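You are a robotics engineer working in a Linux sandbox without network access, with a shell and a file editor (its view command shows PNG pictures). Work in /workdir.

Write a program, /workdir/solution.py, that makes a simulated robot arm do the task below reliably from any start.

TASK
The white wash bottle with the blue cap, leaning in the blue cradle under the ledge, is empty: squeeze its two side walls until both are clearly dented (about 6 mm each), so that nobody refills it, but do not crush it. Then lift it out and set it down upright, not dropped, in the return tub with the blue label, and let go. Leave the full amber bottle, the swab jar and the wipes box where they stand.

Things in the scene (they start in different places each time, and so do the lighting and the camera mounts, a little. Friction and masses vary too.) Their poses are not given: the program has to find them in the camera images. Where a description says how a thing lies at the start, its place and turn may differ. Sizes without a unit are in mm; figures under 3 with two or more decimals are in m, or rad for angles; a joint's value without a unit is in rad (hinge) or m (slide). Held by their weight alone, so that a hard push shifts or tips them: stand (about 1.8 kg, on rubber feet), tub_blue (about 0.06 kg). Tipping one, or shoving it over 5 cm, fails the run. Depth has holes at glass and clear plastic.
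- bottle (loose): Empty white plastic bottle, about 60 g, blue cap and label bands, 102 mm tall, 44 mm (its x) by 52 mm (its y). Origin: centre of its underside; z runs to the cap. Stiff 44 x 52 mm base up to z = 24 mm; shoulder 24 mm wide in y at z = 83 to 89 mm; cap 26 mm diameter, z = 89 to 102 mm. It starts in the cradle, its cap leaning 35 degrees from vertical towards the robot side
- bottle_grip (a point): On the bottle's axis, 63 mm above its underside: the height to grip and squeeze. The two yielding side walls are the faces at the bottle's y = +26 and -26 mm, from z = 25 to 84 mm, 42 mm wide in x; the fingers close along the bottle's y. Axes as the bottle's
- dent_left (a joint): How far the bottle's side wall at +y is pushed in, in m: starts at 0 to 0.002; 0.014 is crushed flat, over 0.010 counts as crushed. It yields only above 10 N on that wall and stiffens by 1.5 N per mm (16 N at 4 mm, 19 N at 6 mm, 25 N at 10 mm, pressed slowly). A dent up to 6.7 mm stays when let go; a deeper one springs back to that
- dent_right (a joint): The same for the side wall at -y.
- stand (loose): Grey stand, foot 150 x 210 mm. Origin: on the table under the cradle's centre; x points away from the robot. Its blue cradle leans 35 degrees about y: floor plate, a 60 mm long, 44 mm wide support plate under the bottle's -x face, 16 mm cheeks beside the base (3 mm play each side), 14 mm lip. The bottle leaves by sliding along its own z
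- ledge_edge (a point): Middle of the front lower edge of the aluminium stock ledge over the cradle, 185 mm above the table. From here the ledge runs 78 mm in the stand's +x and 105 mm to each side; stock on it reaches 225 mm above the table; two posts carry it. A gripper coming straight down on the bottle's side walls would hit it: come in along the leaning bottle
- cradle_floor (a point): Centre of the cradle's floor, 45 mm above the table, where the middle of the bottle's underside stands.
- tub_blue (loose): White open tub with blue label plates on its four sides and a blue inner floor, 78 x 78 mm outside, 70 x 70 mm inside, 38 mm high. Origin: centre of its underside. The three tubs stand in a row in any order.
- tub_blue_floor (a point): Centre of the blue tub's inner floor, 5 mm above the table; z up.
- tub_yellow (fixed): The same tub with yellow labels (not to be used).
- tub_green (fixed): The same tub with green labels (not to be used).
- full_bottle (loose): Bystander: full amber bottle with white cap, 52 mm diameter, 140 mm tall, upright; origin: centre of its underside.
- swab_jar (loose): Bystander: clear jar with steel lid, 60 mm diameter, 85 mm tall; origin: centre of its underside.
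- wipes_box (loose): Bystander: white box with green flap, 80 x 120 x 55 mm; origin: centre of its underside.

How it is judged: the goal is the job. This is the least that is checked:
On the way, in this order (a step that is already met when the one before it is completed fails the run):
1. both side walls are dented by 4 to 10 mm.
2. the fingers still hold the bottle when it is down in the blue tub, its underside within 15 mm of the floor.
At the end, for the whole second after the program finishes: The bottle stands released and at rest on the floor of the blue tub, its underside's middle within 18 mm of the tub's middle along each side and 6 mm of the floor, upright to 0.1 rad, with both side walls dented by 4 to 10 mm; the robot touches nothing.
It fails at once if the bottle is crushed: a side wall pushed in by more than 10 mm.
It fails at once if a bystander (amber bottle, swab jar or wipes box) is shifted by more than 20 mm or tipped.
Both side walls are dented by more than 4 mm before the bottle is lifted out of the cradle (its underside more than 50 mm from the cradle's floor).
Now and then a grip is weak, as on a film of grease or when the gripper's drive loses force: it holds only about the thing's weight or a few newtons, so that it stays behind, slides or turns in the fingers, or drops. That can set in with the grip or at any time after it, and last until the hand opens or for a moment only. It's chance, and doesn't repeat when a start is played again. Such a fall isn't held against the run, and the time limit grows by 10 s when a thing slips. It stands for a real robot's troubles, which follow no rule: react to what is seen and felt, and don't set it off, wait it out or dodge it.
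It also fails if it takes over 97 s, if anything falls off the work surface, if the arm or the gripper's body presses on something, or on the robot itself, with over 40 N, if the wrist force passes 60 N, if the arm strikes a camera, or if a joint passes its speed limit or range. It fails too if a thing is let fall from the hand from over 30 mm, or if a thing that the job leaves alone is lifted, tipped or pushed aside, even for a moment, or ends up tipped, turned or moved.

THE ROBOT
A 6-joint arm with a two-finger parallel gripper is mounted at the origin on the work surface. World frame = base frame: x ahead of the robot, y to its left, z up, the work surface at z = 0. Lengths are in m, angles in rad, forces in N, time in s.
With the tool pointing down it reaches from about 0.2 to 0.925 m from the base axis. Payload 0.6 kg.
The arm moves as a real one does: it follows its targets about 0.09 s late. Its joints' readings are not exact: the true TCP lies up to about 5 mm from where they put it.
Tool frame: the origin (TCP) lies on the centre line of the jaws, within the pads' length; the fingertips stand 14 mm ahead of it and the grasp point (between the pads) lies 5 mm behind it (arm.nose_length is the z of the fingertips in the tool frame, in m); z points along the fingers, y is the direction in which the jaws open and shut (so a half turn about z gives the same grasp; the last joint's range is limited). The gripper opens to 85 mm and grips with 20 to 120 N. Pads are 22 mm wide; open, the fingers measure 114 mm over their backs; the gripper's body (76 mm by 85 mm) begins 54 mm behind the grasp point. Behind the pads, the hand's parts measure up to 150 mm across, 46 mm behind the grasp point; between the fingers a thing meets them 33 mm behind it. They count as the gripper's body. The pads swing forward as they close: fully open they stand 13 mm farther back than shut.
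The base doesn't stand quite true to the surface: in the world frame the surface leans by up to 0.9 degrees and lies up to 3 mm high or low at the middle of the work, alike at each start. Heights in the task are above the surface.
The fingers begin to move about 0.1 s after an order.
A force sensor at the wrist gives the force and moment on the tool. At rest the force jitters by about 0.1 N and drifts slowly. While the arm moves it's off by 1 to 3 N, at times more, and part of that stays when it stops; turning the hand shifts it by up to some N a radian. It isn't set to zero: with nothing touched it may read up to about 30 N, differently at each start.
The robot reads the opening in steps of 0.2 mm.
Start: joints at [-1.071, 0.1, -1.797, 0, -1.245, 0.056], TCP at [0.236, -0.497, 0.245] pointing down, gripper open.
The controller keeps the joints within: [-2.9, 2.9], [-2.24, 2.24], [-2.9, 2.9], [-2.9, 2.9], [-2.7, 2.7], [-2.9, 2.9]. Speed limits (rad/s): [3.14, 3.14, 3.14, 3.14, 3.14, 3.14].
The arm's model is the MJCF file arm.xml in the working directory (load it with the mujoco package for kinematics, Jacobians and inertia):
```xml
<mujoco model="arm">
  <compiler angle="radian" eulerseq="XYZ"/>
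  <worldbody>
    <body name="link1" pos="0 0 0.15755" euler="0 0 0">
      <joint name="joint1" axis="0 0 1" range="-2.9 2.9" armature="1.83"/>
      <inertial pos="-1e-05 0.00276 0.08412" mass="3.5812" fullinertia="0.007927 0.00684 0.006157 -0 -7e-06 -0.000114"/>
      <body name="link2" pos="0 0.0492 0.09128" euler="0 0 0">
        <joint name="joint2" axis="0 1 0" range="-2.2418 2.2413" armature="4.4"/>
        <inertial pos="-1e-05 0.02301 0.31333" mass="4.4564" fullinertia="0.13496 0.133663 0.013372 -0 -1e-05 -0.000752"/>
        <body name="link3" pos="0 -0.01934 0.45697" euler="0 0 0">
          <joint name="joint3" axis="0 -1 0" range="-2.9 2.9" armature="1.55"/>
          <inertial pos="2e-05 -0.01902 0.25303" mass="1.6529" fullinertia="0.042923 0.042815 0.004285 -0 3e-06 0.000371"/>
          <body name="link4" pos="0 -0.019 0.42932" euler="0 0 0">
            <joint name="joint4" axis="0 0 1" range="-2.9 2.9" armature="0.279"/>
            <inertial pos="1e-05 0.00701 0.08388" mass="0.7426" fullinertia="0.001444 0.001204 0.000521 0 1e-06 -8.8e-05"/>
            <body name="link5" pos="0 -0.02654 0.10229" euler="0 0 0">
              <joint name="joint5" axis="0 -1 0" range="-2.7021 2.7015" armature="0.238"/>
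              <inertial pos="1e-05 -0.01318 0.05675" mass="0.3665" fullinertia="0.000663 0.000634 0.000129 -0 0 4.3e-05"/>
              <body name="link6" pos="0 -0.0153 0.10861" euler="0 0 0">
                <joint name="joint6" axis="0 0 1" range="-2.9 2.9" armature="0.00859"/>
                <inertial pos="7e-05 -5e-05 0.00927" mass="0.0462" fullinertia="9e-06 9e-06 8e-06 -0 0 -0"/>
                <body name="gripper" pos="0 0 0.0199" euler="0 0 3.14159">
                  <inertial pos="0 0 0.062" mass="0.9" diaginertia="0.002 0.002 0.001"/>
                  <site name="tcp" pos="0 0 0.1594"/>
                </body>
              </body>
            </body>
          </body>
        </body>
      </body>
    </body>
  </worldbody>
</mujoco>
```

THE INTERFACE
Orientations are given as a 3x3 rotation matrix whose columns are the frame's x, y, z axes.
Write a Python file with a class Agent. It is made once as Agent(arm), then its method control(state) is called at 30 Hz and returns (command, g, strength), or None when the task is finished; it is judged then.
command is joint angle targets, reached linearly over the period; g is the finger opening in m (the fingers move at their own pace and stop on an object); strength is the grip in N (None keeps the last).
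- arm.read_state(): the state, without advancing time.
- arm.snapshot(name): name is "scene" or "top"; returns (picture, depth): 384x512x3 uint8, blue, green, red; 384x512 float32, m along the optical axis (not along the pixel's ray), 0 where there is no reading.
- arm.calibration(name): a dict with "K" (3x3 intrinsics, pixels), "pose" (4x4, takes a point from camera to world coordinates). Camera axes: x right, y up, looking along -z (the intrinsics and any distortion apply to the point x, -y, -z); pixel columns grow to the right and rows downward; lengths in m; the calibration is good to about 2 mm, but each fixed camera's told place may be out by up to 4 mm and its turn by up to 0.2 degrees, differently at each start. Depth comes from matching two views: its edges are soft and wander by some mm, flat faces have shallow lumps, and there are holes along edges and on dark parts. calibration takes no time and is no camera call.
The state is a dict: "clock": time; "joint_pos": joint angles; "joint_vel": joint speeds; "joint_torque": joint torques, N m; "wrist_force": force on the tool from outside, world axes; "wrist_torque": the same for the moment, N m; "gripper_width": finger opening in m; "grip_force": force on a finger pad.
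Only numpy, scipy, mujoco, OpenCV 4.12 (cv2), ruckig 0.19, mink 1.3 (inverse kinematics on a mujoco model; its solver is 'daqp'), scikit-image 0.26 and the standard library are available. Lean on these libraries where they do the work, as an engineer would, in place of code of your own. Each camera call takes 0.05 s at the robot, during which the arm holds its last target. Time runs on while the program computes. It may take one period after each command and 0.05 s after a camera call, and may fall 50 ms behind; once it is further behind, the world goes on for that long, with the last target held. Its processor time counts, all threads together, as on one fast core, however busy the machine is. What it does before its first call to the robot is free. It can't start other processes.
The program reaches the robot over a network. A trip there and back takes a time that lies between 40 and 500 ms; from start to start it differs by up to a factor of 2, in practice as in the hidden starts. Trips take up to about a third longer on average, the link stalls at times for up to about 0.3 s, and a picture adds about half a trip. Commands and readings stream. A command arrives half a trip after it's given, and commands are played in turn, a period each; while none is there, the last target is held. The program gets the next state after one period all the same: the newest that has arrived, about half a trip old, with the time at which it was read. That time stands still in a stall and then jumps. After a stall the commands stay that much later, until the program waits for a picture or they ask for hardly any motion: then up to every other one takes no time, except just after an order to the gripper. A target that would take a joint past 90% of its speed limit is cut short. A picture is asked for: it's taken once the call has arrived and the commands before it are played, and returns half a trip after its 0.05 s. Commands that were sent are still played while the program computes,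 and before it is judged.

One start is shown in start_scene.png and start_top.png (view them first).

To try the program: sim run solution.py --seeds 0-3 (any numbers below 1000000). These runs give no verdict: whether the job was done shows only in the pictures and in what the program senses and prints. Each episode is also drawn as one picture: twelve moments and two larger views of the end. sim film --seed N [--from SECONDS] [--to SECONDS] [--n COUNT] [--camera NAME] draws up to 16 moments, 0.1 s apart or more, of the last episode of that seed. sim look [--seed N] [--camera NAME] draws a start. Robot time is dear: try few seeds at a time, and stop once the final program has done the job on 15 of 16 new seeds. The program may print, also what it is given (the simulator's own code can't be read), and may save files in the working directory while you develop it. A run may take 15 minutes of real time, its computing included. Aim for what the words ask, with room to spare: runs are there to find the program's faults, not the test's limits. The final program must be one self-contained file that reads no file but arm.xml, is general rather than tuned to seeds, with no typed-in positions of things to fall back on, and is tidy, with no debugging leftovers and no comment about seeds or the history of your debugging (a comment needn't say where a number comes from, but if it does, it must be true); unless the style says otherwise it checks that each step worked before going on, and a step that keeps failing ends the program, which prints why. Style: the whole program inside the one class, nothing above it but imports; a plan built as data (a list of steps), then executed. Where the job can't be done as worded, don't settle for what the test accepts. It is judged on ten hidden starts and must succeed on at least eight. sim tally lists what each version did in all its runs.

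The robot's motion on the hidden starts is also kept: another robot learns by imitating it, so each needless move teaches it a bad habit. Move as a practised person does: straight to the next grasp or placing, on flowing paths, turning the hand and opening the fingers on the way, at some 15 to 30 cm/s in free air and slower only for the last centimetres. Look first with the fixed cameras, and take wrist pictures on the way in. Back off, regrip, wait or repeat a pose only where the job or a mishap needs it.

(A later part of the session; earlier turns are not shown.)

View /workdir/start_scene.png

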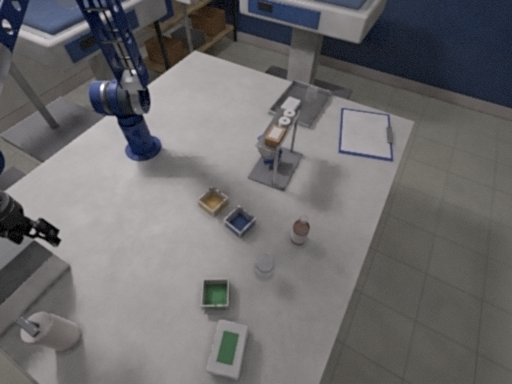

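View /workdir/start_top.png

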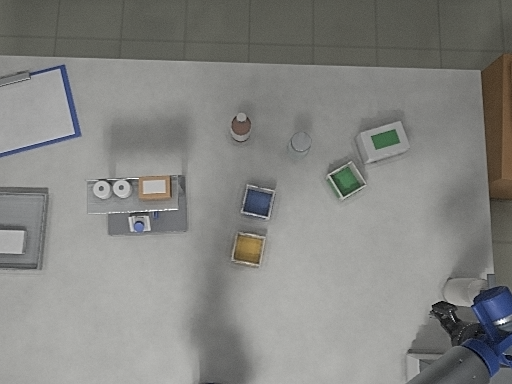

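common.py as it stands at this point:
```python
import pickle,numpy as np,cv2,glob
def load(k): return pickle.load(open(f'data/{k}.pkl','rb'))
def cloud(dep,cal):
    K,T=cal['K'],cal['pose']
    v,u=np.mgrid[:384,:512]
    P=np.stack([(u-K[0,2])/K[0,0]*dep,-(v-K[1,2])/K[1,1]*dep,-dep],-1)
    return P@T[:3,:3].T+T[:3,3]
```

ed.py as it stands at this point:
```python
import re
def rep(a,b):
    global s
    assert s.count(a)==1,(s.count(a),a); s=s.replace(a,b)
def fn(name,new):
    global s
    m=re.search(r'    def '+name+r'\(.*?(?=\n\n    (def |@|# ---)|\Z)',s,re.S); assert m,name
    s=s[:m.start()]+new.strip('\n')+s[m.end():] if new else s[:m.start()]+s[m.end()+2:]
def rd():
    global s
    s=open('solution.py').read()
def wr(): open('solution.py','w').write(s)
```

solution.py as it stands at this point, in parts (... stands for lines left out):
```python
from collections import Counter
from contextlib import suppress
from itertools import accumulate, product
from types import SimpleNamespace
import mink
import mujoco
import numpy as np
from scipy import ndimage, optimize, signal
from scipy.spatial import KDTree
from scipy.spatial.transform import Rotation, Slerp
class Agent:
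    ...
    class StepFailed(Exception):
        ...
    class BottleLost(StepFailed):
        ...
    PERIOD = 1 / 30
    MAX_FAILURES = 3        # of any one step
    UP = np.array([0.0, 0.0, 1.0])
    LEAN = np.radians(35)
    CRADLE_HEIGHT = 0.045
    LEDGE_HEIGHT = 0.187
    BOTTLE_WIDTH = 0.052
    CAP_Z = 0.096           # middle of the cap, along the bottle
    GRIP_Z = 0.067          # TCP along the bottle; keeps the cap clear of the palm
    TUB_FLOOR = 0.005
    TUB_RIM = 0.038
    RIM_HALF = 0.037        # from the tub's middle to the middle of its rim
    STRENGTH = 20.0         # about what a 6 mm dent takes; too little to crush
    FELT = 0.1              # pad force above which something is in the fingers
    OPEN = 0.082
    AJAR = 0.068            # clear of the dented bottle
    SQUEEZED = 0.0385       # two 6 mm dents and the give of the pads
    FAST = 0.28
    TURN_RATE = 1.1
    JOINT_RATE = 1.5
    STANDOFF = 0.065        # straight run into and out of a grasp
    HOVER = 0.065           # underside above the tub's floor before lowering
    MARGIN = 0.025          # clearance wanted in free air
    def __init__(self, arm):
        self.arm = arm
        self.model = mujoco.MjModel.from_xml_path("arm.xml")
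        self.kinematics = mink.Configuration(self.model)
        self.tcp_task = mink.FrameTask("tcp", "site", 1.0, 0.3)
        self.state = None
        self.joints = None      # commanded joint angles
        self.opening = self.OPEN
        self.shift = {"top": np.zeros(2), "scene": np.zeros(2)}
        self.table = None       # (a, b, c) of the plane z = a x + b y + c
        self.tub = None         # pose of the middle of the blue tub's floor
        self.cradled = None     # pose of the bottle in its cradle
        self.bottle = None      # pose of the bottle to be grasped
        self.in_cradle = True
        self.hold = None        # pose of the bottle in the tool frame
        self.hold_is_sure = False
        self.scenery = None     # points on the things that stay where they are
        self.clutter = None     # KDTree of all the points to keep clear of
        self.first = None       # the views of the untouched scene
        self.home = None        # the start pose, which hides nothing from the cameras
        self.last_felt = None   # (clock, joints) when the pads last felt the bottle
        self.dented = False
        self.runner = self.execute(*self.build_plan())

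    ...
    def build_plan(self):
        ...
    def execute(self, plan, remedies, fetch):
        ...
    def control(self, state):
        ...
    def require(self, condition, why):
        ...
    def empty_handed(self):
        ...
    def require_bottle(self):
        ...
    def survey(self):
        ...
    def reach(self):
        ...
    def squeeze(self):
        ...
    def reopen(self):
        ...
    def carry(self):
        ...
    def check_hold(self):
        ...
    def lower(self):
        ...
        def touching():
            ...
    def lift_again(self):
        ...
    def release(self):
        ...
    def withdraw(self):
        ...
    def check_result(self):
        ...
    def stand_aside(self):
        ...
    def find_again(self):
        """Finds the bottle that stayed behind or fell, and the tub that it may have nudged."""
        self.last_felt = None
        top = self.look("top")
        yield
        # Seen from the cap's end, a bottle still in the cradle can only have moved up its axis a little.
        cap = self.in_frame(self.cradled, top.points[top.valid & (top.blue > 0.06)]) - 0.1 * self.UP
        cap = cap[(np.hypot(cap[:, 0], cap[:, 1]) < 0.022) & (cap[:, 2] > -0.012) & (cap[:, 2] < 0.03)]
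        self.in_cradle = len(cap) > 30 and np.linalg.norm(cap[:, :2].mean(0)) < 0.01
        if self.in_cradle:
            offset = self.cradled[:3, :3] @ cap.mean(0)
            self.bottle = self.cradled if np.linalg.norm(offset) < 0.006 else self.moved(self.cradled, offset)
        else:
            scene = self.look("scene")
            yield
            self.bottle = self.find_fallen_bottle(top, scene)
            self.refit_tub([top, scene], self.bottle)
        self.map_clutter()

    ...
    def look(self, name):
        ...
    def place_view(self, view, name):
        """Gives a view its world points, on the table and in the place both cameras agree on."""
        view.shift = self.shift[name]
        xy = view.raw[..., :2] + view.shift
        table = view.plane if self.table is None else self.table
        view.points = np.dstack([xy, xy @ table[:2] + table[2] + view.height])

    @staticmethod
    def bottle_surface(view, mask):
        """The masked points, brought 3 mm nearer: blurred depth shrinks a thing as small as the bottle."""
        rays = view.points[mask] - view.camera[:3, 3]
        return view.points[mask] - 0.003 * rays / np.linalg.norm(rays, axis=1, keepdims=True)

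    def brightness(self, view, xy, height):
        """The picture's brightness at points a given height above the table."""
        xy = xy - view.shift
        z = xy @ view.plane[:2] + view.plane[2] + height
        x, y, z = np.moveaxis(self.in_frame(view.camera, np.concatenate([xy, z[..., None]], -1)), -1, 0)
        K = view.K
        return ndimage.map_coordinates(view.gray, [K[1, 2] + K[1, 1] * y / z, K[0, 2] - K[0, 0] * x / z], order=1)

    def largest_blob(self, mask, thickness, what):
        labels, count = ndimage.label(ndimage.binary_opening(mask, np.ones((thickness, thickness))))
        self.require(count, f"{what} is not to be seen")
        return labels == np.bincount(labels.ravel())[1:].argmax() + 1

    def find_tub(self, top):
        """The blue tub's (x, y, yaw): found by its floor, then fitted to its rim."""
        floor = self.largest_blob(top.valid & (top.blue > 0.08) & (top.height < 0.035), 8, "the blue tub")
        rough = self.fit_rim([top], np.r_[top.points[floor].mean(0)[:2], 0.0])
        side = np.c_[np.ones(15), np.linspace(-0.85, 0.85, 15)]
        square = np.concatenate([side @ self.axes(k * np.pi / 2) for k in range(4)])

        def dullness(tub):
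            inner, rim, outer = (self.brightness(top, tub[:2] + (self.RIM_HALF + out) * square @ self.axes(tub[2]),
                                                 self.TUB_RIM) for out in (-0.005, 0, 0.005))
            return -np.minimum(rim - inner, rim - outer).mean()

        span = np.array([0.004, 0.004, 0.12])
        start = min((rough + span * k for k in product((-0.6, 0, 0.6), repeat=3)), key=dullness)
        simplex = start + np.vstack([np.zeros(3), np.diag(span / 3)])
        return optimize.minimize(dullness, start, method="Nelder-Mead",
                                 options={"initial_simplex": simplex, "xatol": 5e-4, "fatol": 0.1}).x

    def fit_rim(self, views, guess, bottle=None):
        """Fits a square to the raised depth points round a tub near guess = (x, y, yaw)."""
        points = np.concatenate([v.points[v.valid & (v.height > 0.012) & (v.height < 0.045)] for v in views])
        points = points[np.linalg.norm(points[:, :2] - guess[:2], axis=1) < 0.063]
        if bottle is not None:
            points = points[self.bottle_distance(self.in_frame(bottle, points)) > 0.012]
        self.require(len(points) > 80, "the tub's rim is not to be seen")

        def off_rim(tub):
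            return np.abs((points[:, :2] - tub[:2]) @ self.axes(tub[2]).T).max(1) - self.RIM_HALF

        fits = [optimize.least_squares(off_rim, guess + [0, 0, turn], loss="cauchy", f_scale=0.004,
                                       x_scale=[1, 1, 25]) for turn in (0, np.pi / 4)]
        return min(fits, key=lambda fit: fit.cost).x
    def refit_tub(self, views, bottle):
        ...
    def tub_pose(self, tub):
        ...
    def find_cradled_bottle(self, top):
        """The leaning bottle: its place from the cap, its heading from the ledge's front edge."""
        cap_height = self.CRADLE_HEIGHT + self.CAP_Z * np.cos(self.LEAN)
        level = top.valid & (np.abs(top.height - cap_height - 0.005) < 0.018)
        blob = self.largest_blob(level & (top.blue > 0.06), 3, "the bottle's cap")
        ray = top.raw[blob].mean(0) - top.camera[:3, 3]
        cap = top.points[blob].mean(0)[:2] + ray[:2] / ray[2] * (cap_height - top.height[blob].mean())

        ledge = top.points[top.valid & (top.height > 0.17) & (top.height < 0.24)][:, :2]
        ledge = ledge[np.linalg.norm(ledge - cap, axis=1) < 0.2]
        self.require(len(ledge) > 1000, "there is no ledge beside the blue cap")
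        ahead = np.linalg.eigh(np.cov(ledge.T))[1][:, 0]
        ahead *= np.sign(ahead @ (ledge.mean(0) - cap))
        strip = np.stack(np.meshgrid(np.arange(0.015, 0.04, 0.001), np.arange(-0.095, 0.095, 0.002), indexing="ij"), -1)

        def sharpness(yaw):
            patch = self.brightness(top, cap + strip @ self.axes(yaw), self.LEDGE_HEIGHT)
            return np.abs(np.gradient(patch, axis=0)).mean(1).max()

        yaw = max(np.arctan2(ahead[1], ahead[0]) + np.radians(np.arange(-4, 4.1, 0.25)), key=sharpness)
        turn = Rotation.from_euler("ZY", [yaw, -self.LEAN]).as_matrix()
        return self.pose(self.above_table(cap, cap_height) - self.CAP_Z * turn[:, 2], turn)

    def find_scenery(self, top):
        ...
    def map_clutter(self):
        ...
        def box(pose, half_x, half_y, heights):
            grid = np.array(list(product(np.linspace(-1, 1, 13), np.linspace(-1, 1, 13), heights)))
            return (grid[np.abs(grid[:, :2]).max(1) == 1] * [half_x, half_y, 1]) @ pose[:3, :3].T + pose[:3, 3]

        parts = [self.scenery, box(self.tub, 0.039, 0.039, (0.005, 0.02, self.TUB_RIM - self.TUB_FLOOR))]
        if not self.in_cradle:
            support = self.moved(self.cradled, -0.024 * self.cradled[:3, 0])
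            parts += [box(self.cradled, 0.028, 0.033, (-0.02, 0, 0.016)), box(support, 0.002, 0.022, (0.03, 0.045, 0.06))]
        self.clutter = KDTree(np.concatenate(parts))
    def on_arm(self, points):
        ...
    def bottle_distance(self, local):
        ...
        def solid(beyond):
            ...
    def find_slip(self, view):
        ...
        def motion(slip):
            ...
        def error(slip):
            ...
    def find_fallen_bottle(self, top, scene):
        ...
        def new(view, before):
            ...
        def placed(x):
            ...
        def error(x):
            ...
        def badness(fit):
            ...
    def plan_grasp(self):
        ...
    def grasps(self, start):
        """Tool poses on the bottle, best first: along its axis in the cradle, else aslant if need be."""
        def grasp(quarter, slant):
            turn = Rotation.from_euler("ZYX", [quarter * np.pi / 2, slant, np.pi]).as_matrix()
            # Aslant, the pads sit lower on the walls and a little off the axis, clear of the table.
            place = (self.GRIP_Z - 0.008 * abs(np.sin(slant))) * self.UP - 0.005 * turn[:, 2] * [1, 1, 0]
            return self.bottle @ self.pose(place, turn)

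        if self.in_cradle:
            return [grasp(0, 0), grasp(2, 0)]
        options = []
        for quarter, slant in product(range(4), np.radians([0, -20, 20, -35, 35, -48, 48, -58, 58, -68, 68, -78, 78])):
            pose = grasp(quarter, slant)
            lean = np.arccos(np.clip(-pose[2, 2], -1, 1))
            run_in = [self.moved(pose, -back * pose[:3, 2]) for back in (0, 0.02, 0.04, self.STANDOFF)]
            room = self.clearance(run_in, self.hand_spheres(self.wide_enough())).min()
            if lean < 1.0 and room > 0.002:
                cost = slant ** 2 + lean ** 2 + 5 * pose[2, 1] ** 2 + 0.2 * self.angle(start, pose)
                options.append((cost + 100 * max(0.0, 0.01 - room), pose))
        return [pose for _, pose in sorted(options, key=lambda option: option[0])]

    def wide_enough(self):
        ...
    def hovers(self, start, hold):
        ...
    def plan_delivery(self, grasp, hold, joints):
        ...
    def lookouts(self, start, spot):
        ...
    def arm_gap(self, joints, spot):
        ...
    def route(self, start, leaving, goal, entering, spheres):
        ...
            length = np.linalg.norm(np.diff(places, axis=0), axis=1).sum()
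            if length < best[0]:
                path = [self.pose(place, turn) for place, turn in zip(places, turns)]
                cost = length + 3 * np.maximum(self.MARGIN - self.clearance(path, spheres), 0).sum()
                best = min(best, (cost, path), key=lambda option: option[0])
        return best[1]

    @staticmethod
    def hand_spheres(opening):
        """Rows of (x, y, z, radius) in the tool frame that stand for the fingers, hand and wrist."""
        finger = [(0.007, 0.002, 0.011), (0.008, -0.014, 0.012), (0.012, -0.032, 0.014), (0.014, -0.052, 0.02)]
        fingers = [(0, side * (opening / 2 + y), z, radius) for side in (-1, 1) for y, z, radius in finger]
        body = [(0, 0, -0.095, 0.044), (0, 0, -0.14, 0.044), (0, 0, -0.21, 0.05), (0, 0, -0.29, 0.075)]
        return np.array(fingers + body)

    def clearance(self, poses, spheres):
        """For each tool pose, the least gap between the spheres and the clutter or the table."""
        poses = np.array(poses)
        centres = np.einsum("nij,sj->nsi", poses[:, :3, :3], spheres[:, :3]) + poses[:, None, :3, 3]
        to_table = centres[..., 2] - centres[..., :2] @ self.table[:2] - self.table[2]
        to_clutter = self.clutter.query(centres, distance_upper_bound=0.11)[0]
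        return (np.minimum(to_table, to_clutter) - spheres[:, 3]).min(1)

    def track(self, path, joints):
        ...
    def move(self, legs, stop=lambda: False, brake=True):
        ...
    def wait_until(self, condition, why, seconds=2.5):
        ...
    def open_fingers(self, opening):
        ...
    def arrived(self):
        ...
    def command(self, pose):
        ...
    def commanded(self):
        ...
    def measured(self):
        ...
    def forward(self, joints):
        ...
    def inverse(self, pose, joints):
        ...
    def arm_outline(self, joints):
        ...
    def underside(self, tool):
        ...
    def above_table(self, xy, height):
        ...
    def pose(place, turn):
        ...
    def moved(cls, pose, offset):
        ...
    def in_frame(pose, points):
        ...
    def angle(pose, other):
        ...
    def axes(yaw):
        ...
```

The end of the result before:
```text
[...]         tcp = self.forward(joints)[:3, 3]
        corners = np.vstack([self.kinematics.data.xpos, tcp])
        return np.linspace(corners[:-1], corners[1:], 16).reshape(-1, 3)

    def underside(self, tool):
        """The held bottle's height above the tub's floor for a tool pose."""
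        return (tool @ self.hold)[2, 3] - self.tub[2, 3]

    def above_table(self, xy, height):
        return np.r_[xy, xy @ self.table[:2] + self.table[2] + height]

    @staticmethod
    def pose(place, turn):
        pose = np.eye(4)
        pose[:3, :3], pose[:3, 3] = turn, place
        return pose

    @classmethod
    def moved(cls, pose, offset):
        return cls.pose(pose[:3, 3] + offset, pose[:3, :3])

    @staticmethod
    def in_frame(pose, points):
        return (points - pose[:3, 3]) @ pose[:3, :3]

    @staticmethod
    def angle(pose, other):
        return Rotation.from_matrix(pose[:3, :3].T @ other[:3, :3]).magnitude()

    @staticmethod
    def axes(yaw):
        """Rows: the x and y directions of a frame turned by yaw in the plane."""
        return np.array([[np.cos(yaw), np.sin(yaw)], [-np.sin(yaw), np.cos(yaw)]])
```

```bash
cd /workdir; cat > col.py <<'E'
from common import *
import solution
from scipy import ndimage as ni
seen=set()
for name in sorted(glob.glob('logs/*_*.pkl'))+['data/6.pkl','data/4.pkl']:
    if name.startswith('data'):
        d=pickle.load(open(name,'rb'));pics=[(0,n,*d[n][0],d[n+'_cal']) for n in ('top','scene')];st=d['state']
    else: L,pics,info=pickle.load(open(name,'rb'));st=L[0]
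    class Arm:
        i=0
        def snapshot(s,n):
            p=pics[s.i];s.i+=1;s.c=p[4];return p[2],p[3]
        def calibration(s,n): return s.c
    a=solution.Agent(Arm());a.control(st);t=a.first['top']
    tub=t.valid&(abs(a.in_frame(a.tub,t.points)[...,:2]).max(-1)<.025)
    dist=np.linalg.norm(t.points[...,:2]-a.cradled[:2,3],axis=-1)
    foot=t.valid&(dist<.09)&(t.height<.016)
    l=a.in_frame(a.cradled,t.points);cap=t.valid&(np.hypot(l[...,0],l[...,1])<.009)&(l[...,2]>.09);sh=t.valid&(abs(l[...,1])>.017)&(abs(l[...,1])<.026)&(abs(l[...,0])<.02)&(l[...,2]>.075)
    Lb,n=ni.label(ni.binary_opening(t.valid&(t.blue>.08)&(t.height<.035),np.ones((8,8))))
    tab=t.valid&(abs(t.height)<.005)
    print(name[5:14],'table %.3f foot %.3f/%.3f tub %.3f cap %.3f shoulder %.3f'%(np.median(t.blue[tab]),np.median(t.blue[foot]),np.percentile(t.blue[foot],90),np.percentile(t.blue[tub],10),np.percentile(t.blue[cap],10),np.percentile(t.blue[sh],90)),np.bincount(Lb.ravel())[1:])
E
python col.py
```

```text
416_-407_ table 0.000 foot 0.038/0.044 tub 0.114 cap 0.164 shoulder 0.037 [520]
428_-340_ table 0.007 foot 0.045/0.056 tub 0.159 cap 0.283 shoulder 0.027 [512]
454_-252_ table -0.018 foot 0.033/0.042 tub 0.232 cap 0.337 shoulder 0.012 [555]
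463_-106_ table -0.010 foot 0.019/0.032 tub 0.289 cap 0.267 shoulder 0.044 [523]
464_-383_ table -0.024 foot 0.035/0.048 tub 0.059 cap 0.329 shoulder 0.019 [141]
466_10_42 table -0.011 foot 0.021/0.037 tub 0.259 cap 0.363 shoulder 0.025 [552]
471_-94_4 table -0.003 foot 0.033/0.042 tub 0.116 cap 0.238 shoulder 0.034 [471]
482_-400_ table -0.014 foot 0.045/0.052 tub 0.252 cap 0.333 shoulder 0.042 [381]
485_52_45 table -0.007 foot 0.016/0.026 tub 0.232 cap 0.340 shoulder 0.030 [568]
496_-375_ table -0.030 foot 0.004/0.009 tub 0.254 cap 0.131 shoulder -0.001 [473]
510_25_44 table -0.006 foot 0.032/0.038 tub 0.143 cap 0.228 shoulder 0.029 [502]
530_-171_ table -0.018 foot 0.022/0.028 tub 0.195 cap 0.192 shoulder 0.028 [530]
544_-295_ table -0.006 foot 0.038/0.055 tub 0.190 cap 0.326 shoulder 0.026 [496]
546_-8_42 table 0.003 foot 0.044/0.051 tub 0.278 cap 0.321 shoulder 0.043 [452]
552_-409_ table -0.004 foot 0.027/0.036 tub 0.249 cap 0.351 shoulder 0.051 [444]
553_-431_ table -0.019 foot 0.039/0.050 tub 0.281 cap 0.300 shoulder 0.020 [429]
568_-358_ table -0.003 foot 0.023/0.030 tub 0.167 cap 0.222 shoulder 0.021 [463]
570_-215_ table -0.007 foot 0.021/0.041 tub 0.260 cap 0.324 shoulder 0.021 [407]
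584_-56_4 table -0.014 foot 0.030/0.036 tub 0.278 cap 0.261 shoulder 0.011 [537]
603_3_425 table 0.000 foot 0.027/0.036 tub 0.248 cap 0.303 shoulder 0.042 [513]
637_-128_ table 0.000 foot 0.028/0.036 tub 0.208 cap 0.265 shoulder 0.091 [377]
648_-171_ table 0.000 foot 0.027/0.036 tub 0.255 cap 0.331 shoulder 0.125 [479]
6.pkl table -0.006 foot 0.024/0.030 tub 0.114 cap 0.101 shoulder 0.011 [433]
4.pkl table -0.007 foot 0.033/0.044 tub 0.291 cap 0.337 shoulder 0.034 [499]
```

```bash
cd /workdir; cp solution.py old.py; cat > e6.py <<'E'
from ed import *
rd()
fn('find_tub','''
    def find_tub(self, top):
        """The blue tub's (x, y, yaw): a blue floor with a rim all round it, fitted to the rim's bright line."""
        side = np.c_[np.ones(15), np.linspace(-0.85, 0.85, 15)]
        square = np.concatenate([side @ self.axes(k * np.pi / 2) for k in range(4)])
        raised = KDTree(top.points[top.valid & (top.height > 0.015) & (top.height < 0.045)][:, :2])

        def outline(tub, beyond=0.0):
            return tub[:2] + (self.RIM_HALF + beyond) * square @ self.axes(tub[2])

        def dullness(tub):
            inner, rim, outer = (self.brightness(top, outline(tub, beyond), self.TUB_RIM)
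                                 for beyond in (-0.005, 0, 0.005))
            return -np.minimum(rim - inner, rim - outer).mean()

        for blue in (0.12, 0.07, 0.04, 0.02):   # glare can wash the colour out
            for floor in self.blobs(top.valid & (top.blue > blue) & (top.height < 0.035), 8):
                with suppress(self.StepFailed):
                    rough = self.fit_rim([top], np.r_[top.points[floor].mean(0)[:2], 0.0])
                    if np.mean(raised.query(outline(rough))[0] < 0.005) > 0.8:
                        span = np.array([0.004, 0.004, 0.12])
                        start = min((rough + span * k for k in product((-0.6, 0, 0.6), repeat=3)), key=dullness)
                        simplex = start + np.vstack([np.zeros(3), np.diag(span / 3)])
                        return optimize.minimize(dullness, start, method="Nelder-Mead",
                                                 options={"initial_simplex": simplex, "xatol": 5e-4, "fatol": 0.1}).x
        raise self.StepFailed("the blue tub is not to be seen")
''')
fn('largest_blob','''
    @staticmethod
    def blobs(mask, thickness):
        """The mask's connected parts that are at least this many pixels thick, largest first."""
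        labels, _ = ndimage.label(ndimage.binary_opening(mask, np.ones((thickness, thickness))))
        return [labels == index + 1 for index in np.argsort(-np.bincount(labels.ravel())[1:])]

    def largest_blob(self, mask, thickness, what):
        blobs = self.blobs(mask, thickness)
        self.require(blobs, f"{what} is not to be seen")
        return blobs[0]
''')
rep('''        blob = self.largest_blob(level & (top.blue > 0.06), 3, "the bottle's cap")''','''        self.cap_blue = np.clip(0.4 * np.sort(top.blue * level, axis=None)[-30], 0.025, 0.1)
        blob = self.largest_blob(level & (top.blue > self.cap_blue), 3, "the bottle's cap")''')
rep("(top.blue > 0.06)","(top.blue > self.cap_blue)")
rep("        self.in_cradle = True\n","        self.in_cradle = True\n        self.cap_blue = None    # blueness that tells the cap from the bottle in this light\n")
rep('''        for quarter, slant in product(range(4), np.radians([0, -20, 20, -35, 35, -48, 48, -58, 58, -68, 68, -78, 78])):
''','''        slants = np.radians([20, 35, 48, 58, 68, 78])
        for quarter, slant in product(range(4), np.r_[0, slants, -slants]):
''')
rep('''            parts += [box(self.cradled, 0.028, 0.033, (-0.02, 0, 0.016)), box(support, 0.002, 0.022, (0.03, 0.045, 0.06))]
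''','''            parts.append(box(self.cradled, 0.028, 0.033, (-0.02, 0, 0.016)))
            parts.append(box(support, 0.002, 0.022, (0.03, 0.045, 0.06)))
''')
wr()
E
python e6.py; cat > cmp.py <<'E'
from common import *
import solution,old
for name in sorted(glob.glob('logs/*_*.pkl'))+glob.glob('data/*'):
    if name.startswith('data'):
        d=pickle.load(open(name,'rb'));pics=[(0,n,*d[n][0],d[n+'_cal']) for n in ('top','scene')];st=d['state']
    else: L,pics,info=pickle.load(open(name,'rb'));st=L[0]
    class Arm:
        i=0
        def snapshot(s,n):
            p=pics[s.i];s.i+=1;s.c=p[4];return p[2],p[3]
        def calibration(s,n): return s.c
    a=solution.Agent(Arm());a.control(st);b=old.Agent(Arm());b.control(st);a.plan_grasp()
    print((np.linalg.norm(a.tub[:3,3]-b.tub[:3,3])*1e3).round(1),(np.linalg.norm(a.bottle[:3,3]-b.bottle[:3,3])*1e3).round(1),end=' | ')
E
python cmp.py; echo; awk 'length>120' solution.py; sim run solution.py --seeds 100-107
```

```text
0.0 0.6 | 0.0 1.4 | 0.0 1.3 | 0.0 1.2 | 0.0 1.1 | 0.0 0.8 | 0.0 0.9 | 0.0 1.0 | 0.0 1.3 | 0.0 0.2 | 0.0 1.1 | 0.0 0.7 | 0.0 0.9 | 0.0 0.8 | 0.0 1.3 | 0.0 0.6 | 0.0 0.3 | 0.0 1.0 | 0.0 1.1 | 0.0 1.3 | 0.0 1.1 | 0.0 0.6 | 0.0 0.7 | 0.0 1.3 | 0.0 0.6 | 0.0 1.0 | 0.1 0.2 | 0.0 0.8 | 0.0 0.9 | 0.0 0.8 | 
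seed 100: ran (18.32 s, 0.17 s of it while the program computed)
  peaks (forces smoothed over 0.04 s; joint_speed as a share of its limit): {'wrist_N': 9.68, 'joint_speed': 0.38}
  printed:
    Squeezed to 39.0 mm with 19.0 N on each wall.
    The cap stands 101 mm above the tub's floor, 4 mm from its middle.
    Done: the dented bottle stands in the blue tub.
seed 101: ran (17.59 s, 0.17 s of it while the program computed)
  peaks (forces smoothed over 0.04 s; joint_speed as a share of its limit): {'wrist_N': 11.86, 'joint_speed': 0.46}
  printed:
    Squeezed to 39.1 mm with 18.8 N on each wall.
    The cap stands 100 mm above the tub's floor, 7 mm from its middle.
    Done: the dented bottle stands in the blue tub.
seed 102: ran (18.12 s, 0.18 s of it while the program computed)
  peaks (forces smoothed over 0.04 s; joint_speed as a share of its limit): {'wrist_N': 10.79, 'joint_speed': 0.46}
  printed:
    Squeezed to 39.1 mm with 18.8 N on each wall.
    The cap stands 101 mm above the tub's floor, 4 mm from its middle.
    Done: the dented bottle stands in the blue tub.
seed 103: ran (19.22 s, 0.23 s of it while the program computed)
  peaks (forces smoothed over 0.04 s; joint_speed as a share of its limit): {'wrist_N': 15.37, 'joint_speed': 0.38}
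  printed:
    Squeezed to 39.0 mm with 18.9 N on each wall.
    The cap stands 101 mm above the tub's floor, 10 mm from its middle.
    Done: the dented bottle stands in the blue tub.
seed 104: ran (16.72 s, 0.08 s of it while the program computed)
  peaks (forces smoothed over 0.04 s; joint_speed as a share of its limit): {'wrist_N': 14.48, 'joint_speed': 0.43}
  printed:
    Squeezed to 39.0 mm with 19.1 N on each wall.
    The cap stands 100 mm above the tub's floor, 5 mm from its middle.
    Done: the dented bottle stands in the blue tub.
seed 105: ran (18.31 s, 0.15 s of it while the program computed)
  peaks (forces smoothed over 0.04 s; joint_speed as a share of its limit): {'wrist_N': 22.4, 'joint_speed': 0.45}
  printed:
    Squeezed to 39.0 mm with 18.9 N on each wall.
    The cap stands 101 mm above the tub's floor, 4 mm from its middle.
    Done: the dented bottle stands in the blue tub.
seed 106: ran (17.75 s, 0.16 s of it while the program computed)
  peaks (forces smoothed over 0.04 s; joint_speed as a share of its limit): {'wrist_N': 12.54, 'joint_speed': 0.4}
  printed:
    Squeezed to 39.0 mm with 19.0 N on each wall.
    The cap stands 101 mm above the tub's floor, 4 mm from its middle.
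    Done: the dented bottle stands in the blue tub.
seed 107: ran (16.6 s, 0.17 s of it while the program computed)
  peaks (forces smoothed over 0.04 s; joint_speed as a share of its limit): {'wrist_N': 15.99, 'joint_speed': 0.34}
  printed:
    Squeezed to 39.0 mm with 18.9 N on each wall.
    The cap stands 99 mm above the tub's floor, 11 mm from its middle.
    Done: the dented bottle stands in the blue tub.
seed 100 drawn, picture: /workdir/pics/film_40_100.png
seed 101 drawn, picture: /workdir/pics/film_40_101.png
seed 102 drawn, picture: /workdir/pics/film_40_102.png
seed 103 drawn, picture: /workdir/pics/film_40_103.png
seed 104 drawn, picture: /workdir/pics/film_40_104.png
seed 105 drawn, picture: /workdir/pics/film_40_105.png
seed 106 drawn, picture: /workdir/pics/film_40_106.png
seed 107 drawn, picture: /workdir/pics/film_40_107.png
8 run
```

```bash
cd /workdir; python - <<'E'
import cv2,numpy as np
o=[]
for s in range(100,108):
    im=cv2.imread(f'pics/film_40_{s}.png')[675:,600:]
    o.append(cv2.resize(im[110:410,170:470],None,fx=1.6,fy=1.6,interpolation=2))
cv2.imwrite('pics/z.png',np.vstack([np.hstack(o[:4]),np.hstack(o[4:])]))
E
cat > fin.py <<'E'
from common import *
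import solution,old
np.set_printoptions(precision=1,suppress=True)
for name in sorted(glob.glob('logs/*_*.pkl')):
    L,pics,info=pickle.load(open(name,'rb'));st=L[0]
    class Arm:
        i=0
        def snapshot(s,n):
            p=pics[s.i];s.i+=1;s.c=p[4];return p[2],p[3]
        def calibration(s,n): return s.c
    arm=Arm();a=solution.Agent(arm);a.control(st);b=old.Agent(Arm());b.control(st)
    if pics[-1][0]!='truth' or np.linalg.norm(info['tub'][:3,3]-a.tub[:3,3])>.003: continue
    arm.i=len(pics)-2;v=a.look('scene');top=a.look('top')
    P=a.bottle_surface(v,v.valid)-a.tub[:3,3];T=P[(abs(P[:,:2]).max(1)<.045)&(abs(P[:,2]-.104)<.012)]
    m=top.valid&(top.blue>.1)&(top.height>.085)&(top.height<.125)&(np.linalg.norm(top.points[...,:2]-a.tub[:2,3],axis=-1)<.05)
    ray=top.raw[m].mean(0)-top.camera[:3,3];cap=top.points[m].mean(0)[:2]+ray[:2]/ray[2]*(.104-top.height[m].mean())
    print(name[5:14],len(T),'scene',T[:,:2].mean(0)*1e3,'top',(cap-a.tub[:2,3])*1e3,'new-old',a.in_frame(b.bottle,a.bottle[:3,3])*1e3)
E
python fin.py
```

View /workdir/pics/z.png

```text
416_-407_ 102 scene [ 4.8 -2.4] top [-2.6 -2. ] new-old [-0.3 -0.5  0.2]
428_-340_ 72 scene [ 2.9 -0.1] top [0.6 4.6] new-old [-1.2  0.1  0.8]
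454_-252_ 54 scene [ 0.8 -3.7] top [-3.1 -1.2] new-old [-0.7  0.9  0.5]
463_-106_ 41 scene [ 6.5 -1.9] top [1.1 3.7] new-old [-1.   0.1  0.7]
464_-383_ 80 scene [ 4.6 -3.1] top [ 1.4 -2.5] new-old [-0.9  0.1  0.6]
466_10_42 39 scene [ 2.7 -5.8] top [ 1.9 -2.5] new-old [-0.5  0.6  0.4]
471_-94_4 44 scene [ 0.8 -6.1] top [-1.8 -1.2] new-old [-0.7  0.1  0.5]
482_-400_ 93 scene [ 2.2 -1.3] top [-2.5  2.1] new-old [-0.5  0.8  0.4]
485_52_45 33 scene [ 4.9 -2.3] top [ 0.9 -0.4] new-old [-1.  -0.6  0.7]
496_-375_ 75 scene [ 2.1 -1.4] top [-2.   1.3] new-old [-0.  -0.2  0. ]
510_25_44 41 scene [ 7.1 -4.5] top [ 3.3 -3.1] new-old [-0.9 -0.1  0.6]
544_-295_ 65 scene [ 0.7 -3.2] top [0.1 1.6] new-old [-0.3  0.9  0.2]
546_-8_42 50 scene [ 4.9 -2.5] top [1.3 1.1] new-old [-0.6  0.1  0.4]
552_-409_ 90 scene [ 5.8 -2.2] top [2.4 0.3] new-old [-1.   0.6  0.7]
553_-431_ 120 scene [ 7.  -1.6] top [5.1 2.6] new-old [-0.3 -0.5  0.3]
568_-358_ 116 scene [ 2.1 -1.6] top [2.7 1.2] new-old [-0.1  0.3  0.1]
570_-215_ 54 scene [ 1.5 -4.5] top [-0.   0.7] new-old [-0.8  0.3  0.6]
584_-56_4 46 scene [ 2.4 -3.1] top [1.9 0.1] new-old [-0.4  1.   0.3]
603_3_425 0 scene [nan nan] top [nan nan] new-old [-1.1  0.2  0.8]
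637_-128_ 48 scene [ 7.8 -5.1] top [ 5.2 -0.9] new-old [-0.9 -0.2  0.6]
648_-171_ 86 scene [ 1.2 -6.5] top [ 0.2 -0.8] new-old [-0.4  0.4  0.3]
/workdir/fin.py:16: RuntimeWarning: Mean of empty slice.
  ray=top.raw[m].mean(0)-top.camera[:3,3];cap=top.points[m].mean(0)[:2]+ray[:2]/ray[2]*(.104-top.height[m].mean())
numpy/_core/_methods.py:136: RuntimeWarning: invalid value encountered in divide
  ret = um.true_divide(
numpy/_core/_methods.py:144: RuntimeWarning: invalid value encountered in scalar divide
  ret = ret.dtype.type(ret / rcount)
/workdir/fin.py:17: RuntimeWarning: Mean of empty slice.
  print(name[5:14],len(T),'scene',T[:,:2].mean(0)*1e3,'top',(cap-a.tub[:2,3])*1e3,'new-old',a.in_frame(b.bottle,a.bottle[:3,3])*1e3)
```

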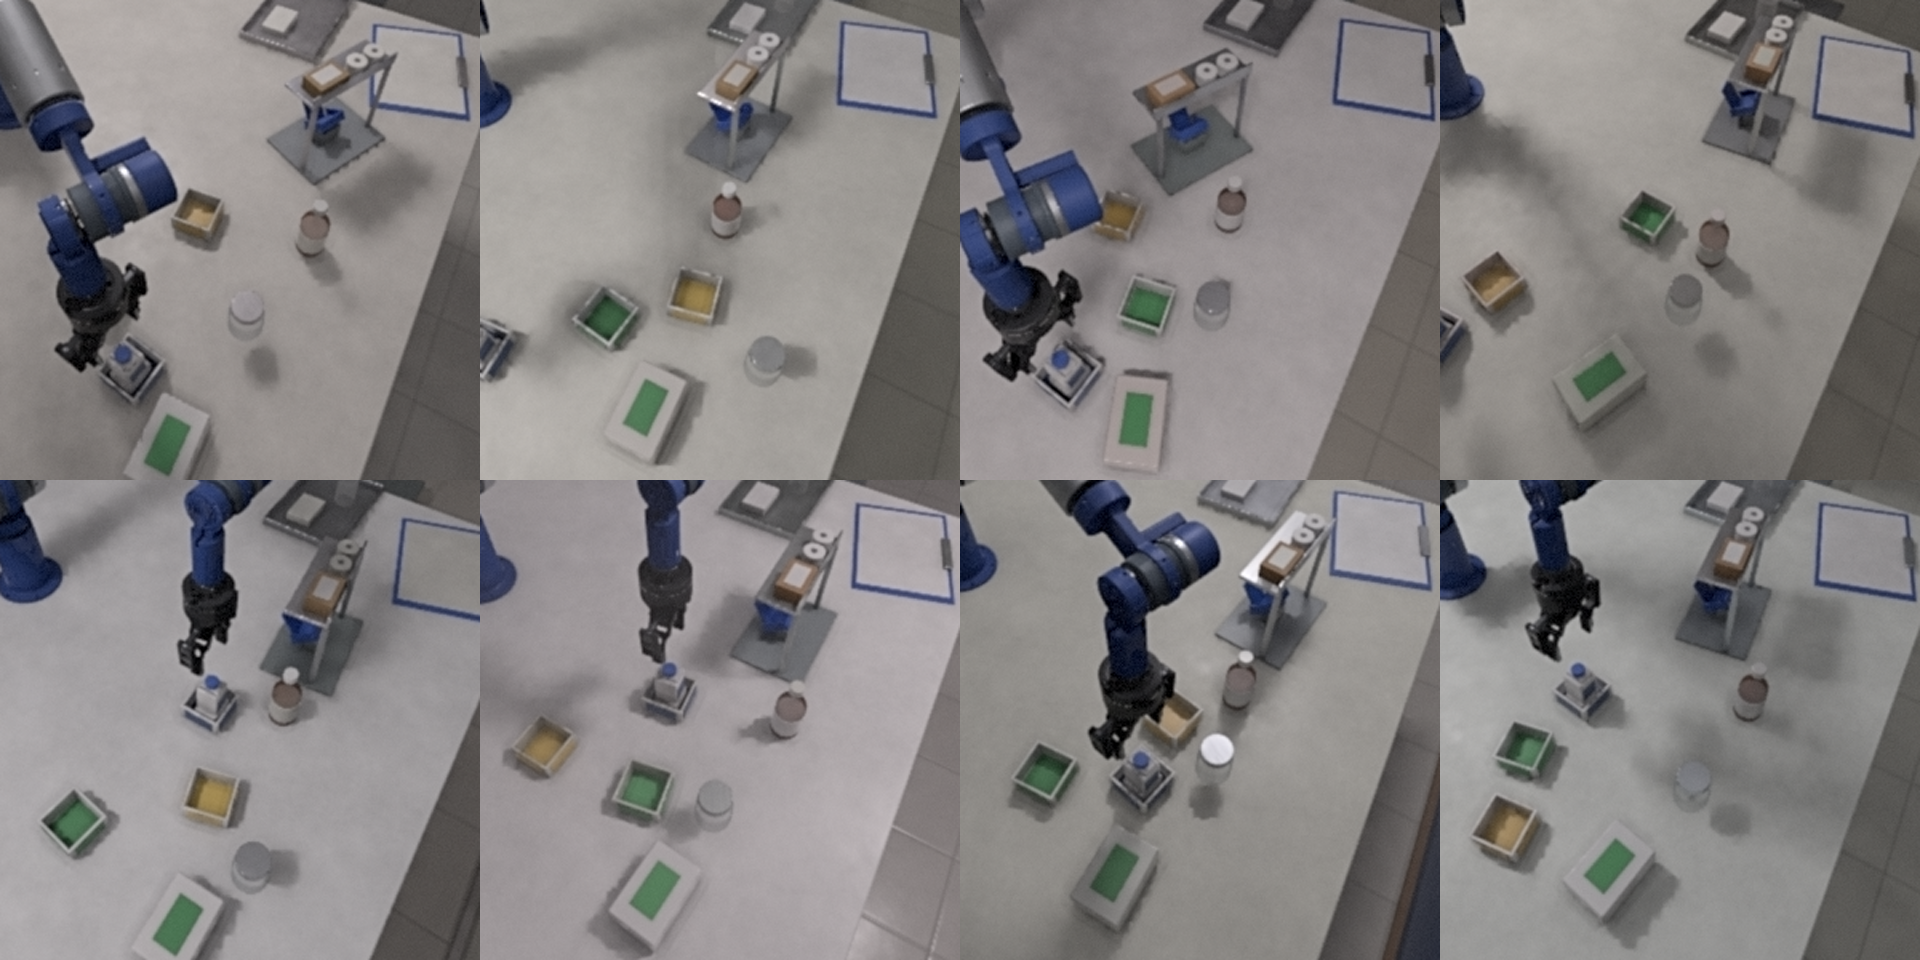

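```bash
cd /workdir; sim run solution.py --seeds 108-115 | grep -v drawn; sim tally; python - <<'E'
import cv2,numpy as np,glob
o=[]
for s in [101,103]+list(range(108,116)):
    im=cv2.imread(glob.glob(f'pics/film_*_{s}.png')[-1])[675:,600:]
    o.append(cv2.resize(im[110:450,110:450],None,fx=1.15,fy=1.15,interpolation=2))
cv2.imwrite('pics/z.png',np.vstack([np.hstack(o[:5]),np.hstack(o[5:])]))
E
```

View /workdir/pics/z.png

```text
seed 108: ran (16.96 s, 0.17 s of it while the program computed)
  peaks (forces smoothed over 0.04 s; joint_speed as a share of its limit): {'wrist_N': 13.66, 'joint_speed': 0.45}
  printed:
    Squeezed to 39.1 mm with 18.7 N on each wall.
    The cap stands 99 mm above the tub's floor, 6 mm from its middle.
    Done: the dented bottle stands in the blue tub.
seed 109: ran (19.99 s, 0.18 s of it while the program computed)
  peaks (forces smoothed over 0.04 s; joint_speed as a share of its limit): {'wrist_N': 11.4, 'joint_speed': 0.39}
  printed:
    Squeezed to 39.1 mm with 18.9 N on each wall.
    The cap stands 100 mm above the tub's floor, 6 mm from its middle.
    Done: the dented bottle stands in the blue tub.
seed 110: ran (19.72 s, 0.18 s of it while the program computed)
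  peaks (forces smoothed over 0.04 s; joint_speed as a share of its limit): {'wrist_N': 19.28, 'joint_speed': 0.31}
  printed:
    Squeezed to 39.1 mm with 18.8 N on each wall.
    The cap stands 99 mm above the tub's floor, 10 mm from its middle.
    Done: the dented bottle stands in the blue tub.
seed 111: ran (18.57 s, 0.17 s of it while the program computed)
  peaks (forces smoothed over 0.04 s; joint_speed as a share of its limit): {'wrist_N': 18.89, 'joint_speed': 0.23}
  printed:
    Squeezed to 39.0 mm with 18.8 N on each wall.
    The cap stands 100 mm above the tub's floor, 4 mm from its middle.
    Done: the dented bottle stands in the blue tub.
seed 112: ran (18.69 s, 0.15 s of it while the program computed)
  peaks (forces smoothed over 0.04 s; joint_speed as a share of its limit): {'wrist_N': 11.31, 'joint_speed': 0.39}
  printed:
    Squeezed to 39.0 mm with 18.8 N on each wall.
    The cap stands 101 mm above the tub's floor, 5 mm from its middle.
    Done: the dented bottle stands in the blue tub.
seed 113: ran (17.06 s, 0.16 s of it while the program computed)
  peaks (forces smoothed over 0.04 s; joint_speed as a share of its limit): {'wrist_N': 17.8, 'joint_speed': 0.29}
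  printed:
    Squeezed to 39.0 mm with 18.9 N on each wall.
    The cap stands 98 mm above the tub's floor, 7 mm from its middle.
    Done: the dented bottle stands in the blue tub.
seed 114: ran (17.34 s, 0.16 s of it while the program computed)
  peaks (forces smoothed over 0.04 s; joint_speed as a share of its limit): {'wrist_N': 15.89, 'joint_speed': 0.37}
  printed:
    Squeezed to 39.0 mm with 18.6 N on each wall.
    The cap stands 101 mm above the tub's floor, 3 mm from its middle.
    Done: the dented bottle stands in the blue tub.
seed 115: ran (16.29 s, 0.16 s of it while the program computed)
  peaks (forces smoothed over 0.04 s; joint_speed as a share of its limit): {'wrist_N': 11.36, 'joint_speed': 0.44}
  printed:
    Squeezed to 39.0 mm with 19.0 N on each wall.
    The cap stands 100 mm above the tub's floor, 8 mm from its middle.
    Done: the dented bottle stands in the blue tub.
8 run
versions 1-1: 8 runs
version 2, proto.py: 1 runs, on seeds 0; peak wrist force 23 N, highest fall 0 mm, largest shift of a thing to be left alone 1 mm
version 3, dev.py: 4 runs, on seeds 1-4; peak wrist force 14 N, highest fall 0 mm, largest shift of a thing to be left alone 0 mm
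version 4, dev.py: 3 runs, on seeds 10-12; peak wrist force 33 N, highest fall 98 mm, largest shift of a thing to be left alone 0 mm
version 5, dev.py: 8 runs, on seeds 20-27; peak wrist force 20 N, highest fall 0 mm, largest shift of a thing to be left alone 0 mm
version 6, d1.py: 1 runs, on seeds 30; peak wrist force 12 N, highest fall 0 mm, largest shift of a thing to be left alone 0 mm
version 7, d2.py: 1 runs, on seeds 31; peak wrist force 11 N, highest fall 0 mm, largest shift of a thing to be left alone 0 mm
version 8, d3.py: 1 runs, on seeds 32; peak wrist force 20 N, highest fall 0 mm, largest shift of a thing to be left alone 0 mm
version 9, d4.py: 1 runs, on seeds 33; peak wrist force 60 N, highest fall 42 mm, largest shift of a thing to be left alone 0 mm
version 10, d5.py: 1 runs, on seeds 34; peak wrist force 9 N, highest fall 58 mm, largest shift of a thing to be left alone 0 mm
version 11, d4.py: 1 runs, on seeds 33; peak wrist force 12 N, highest fall 35 mm, largest shift of a thing to be left alone 0 mm
version 12, d5.py: 2 runs, on seeds 35-36; peak wrist force 12 N, highest fall 87 mm, largest shift of a thing to be left alone 0 mm
version 13, solution.py as it stands: 16 runs, on seeds 100-115; peak wrist force 22 N, highest fall 0 mm, largest shift of a thing to be left alone 0 mm
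```

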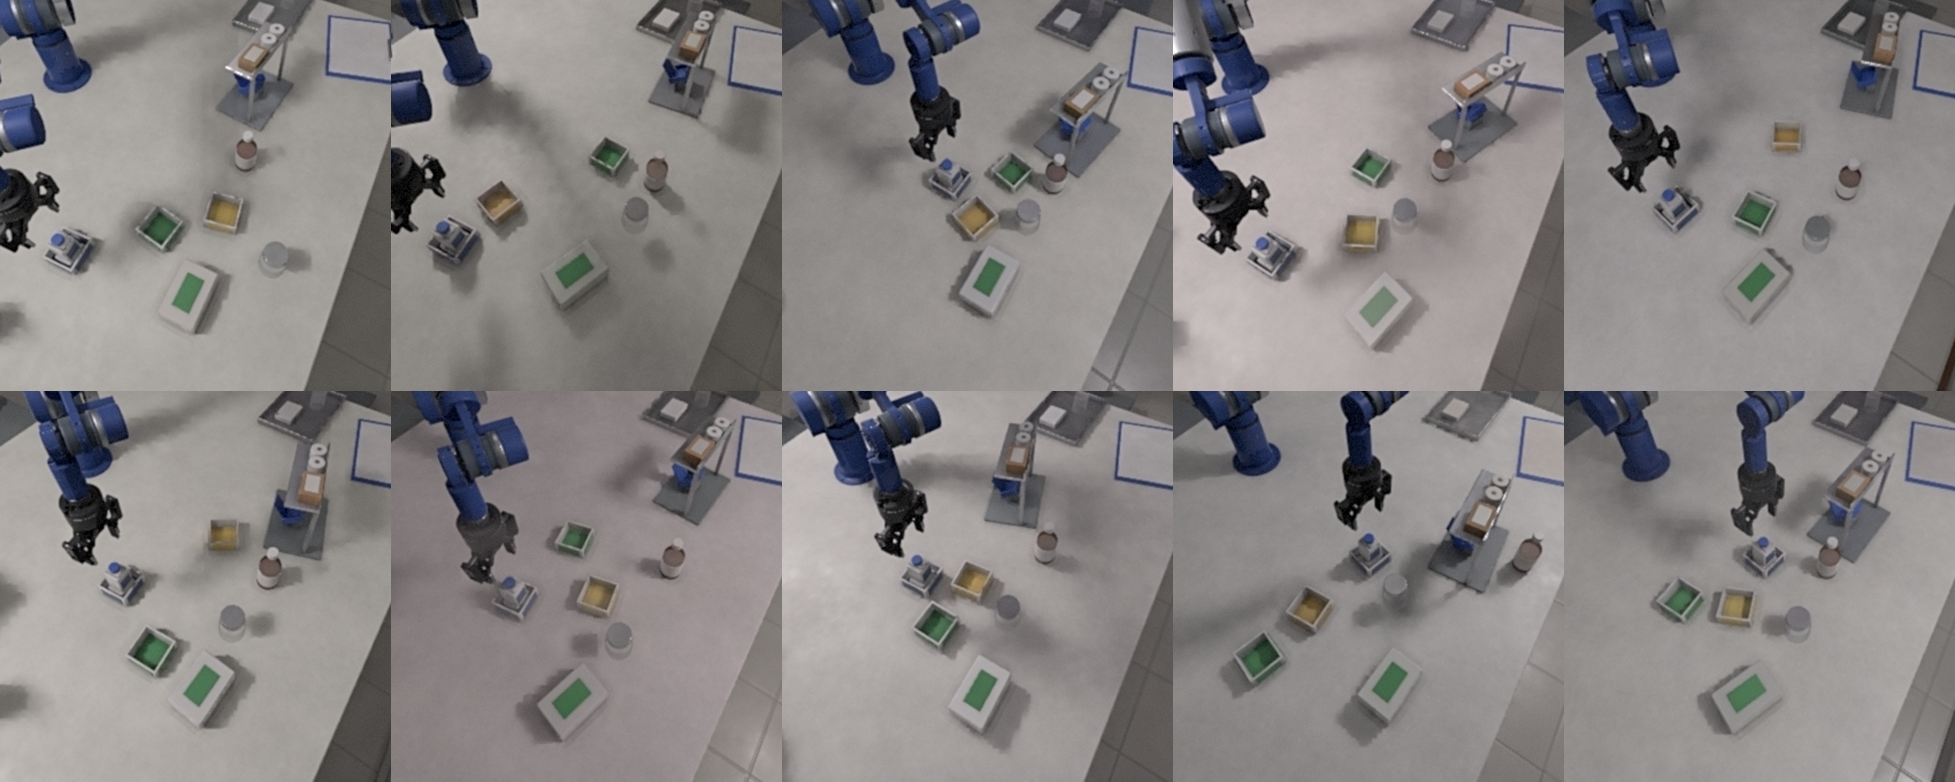

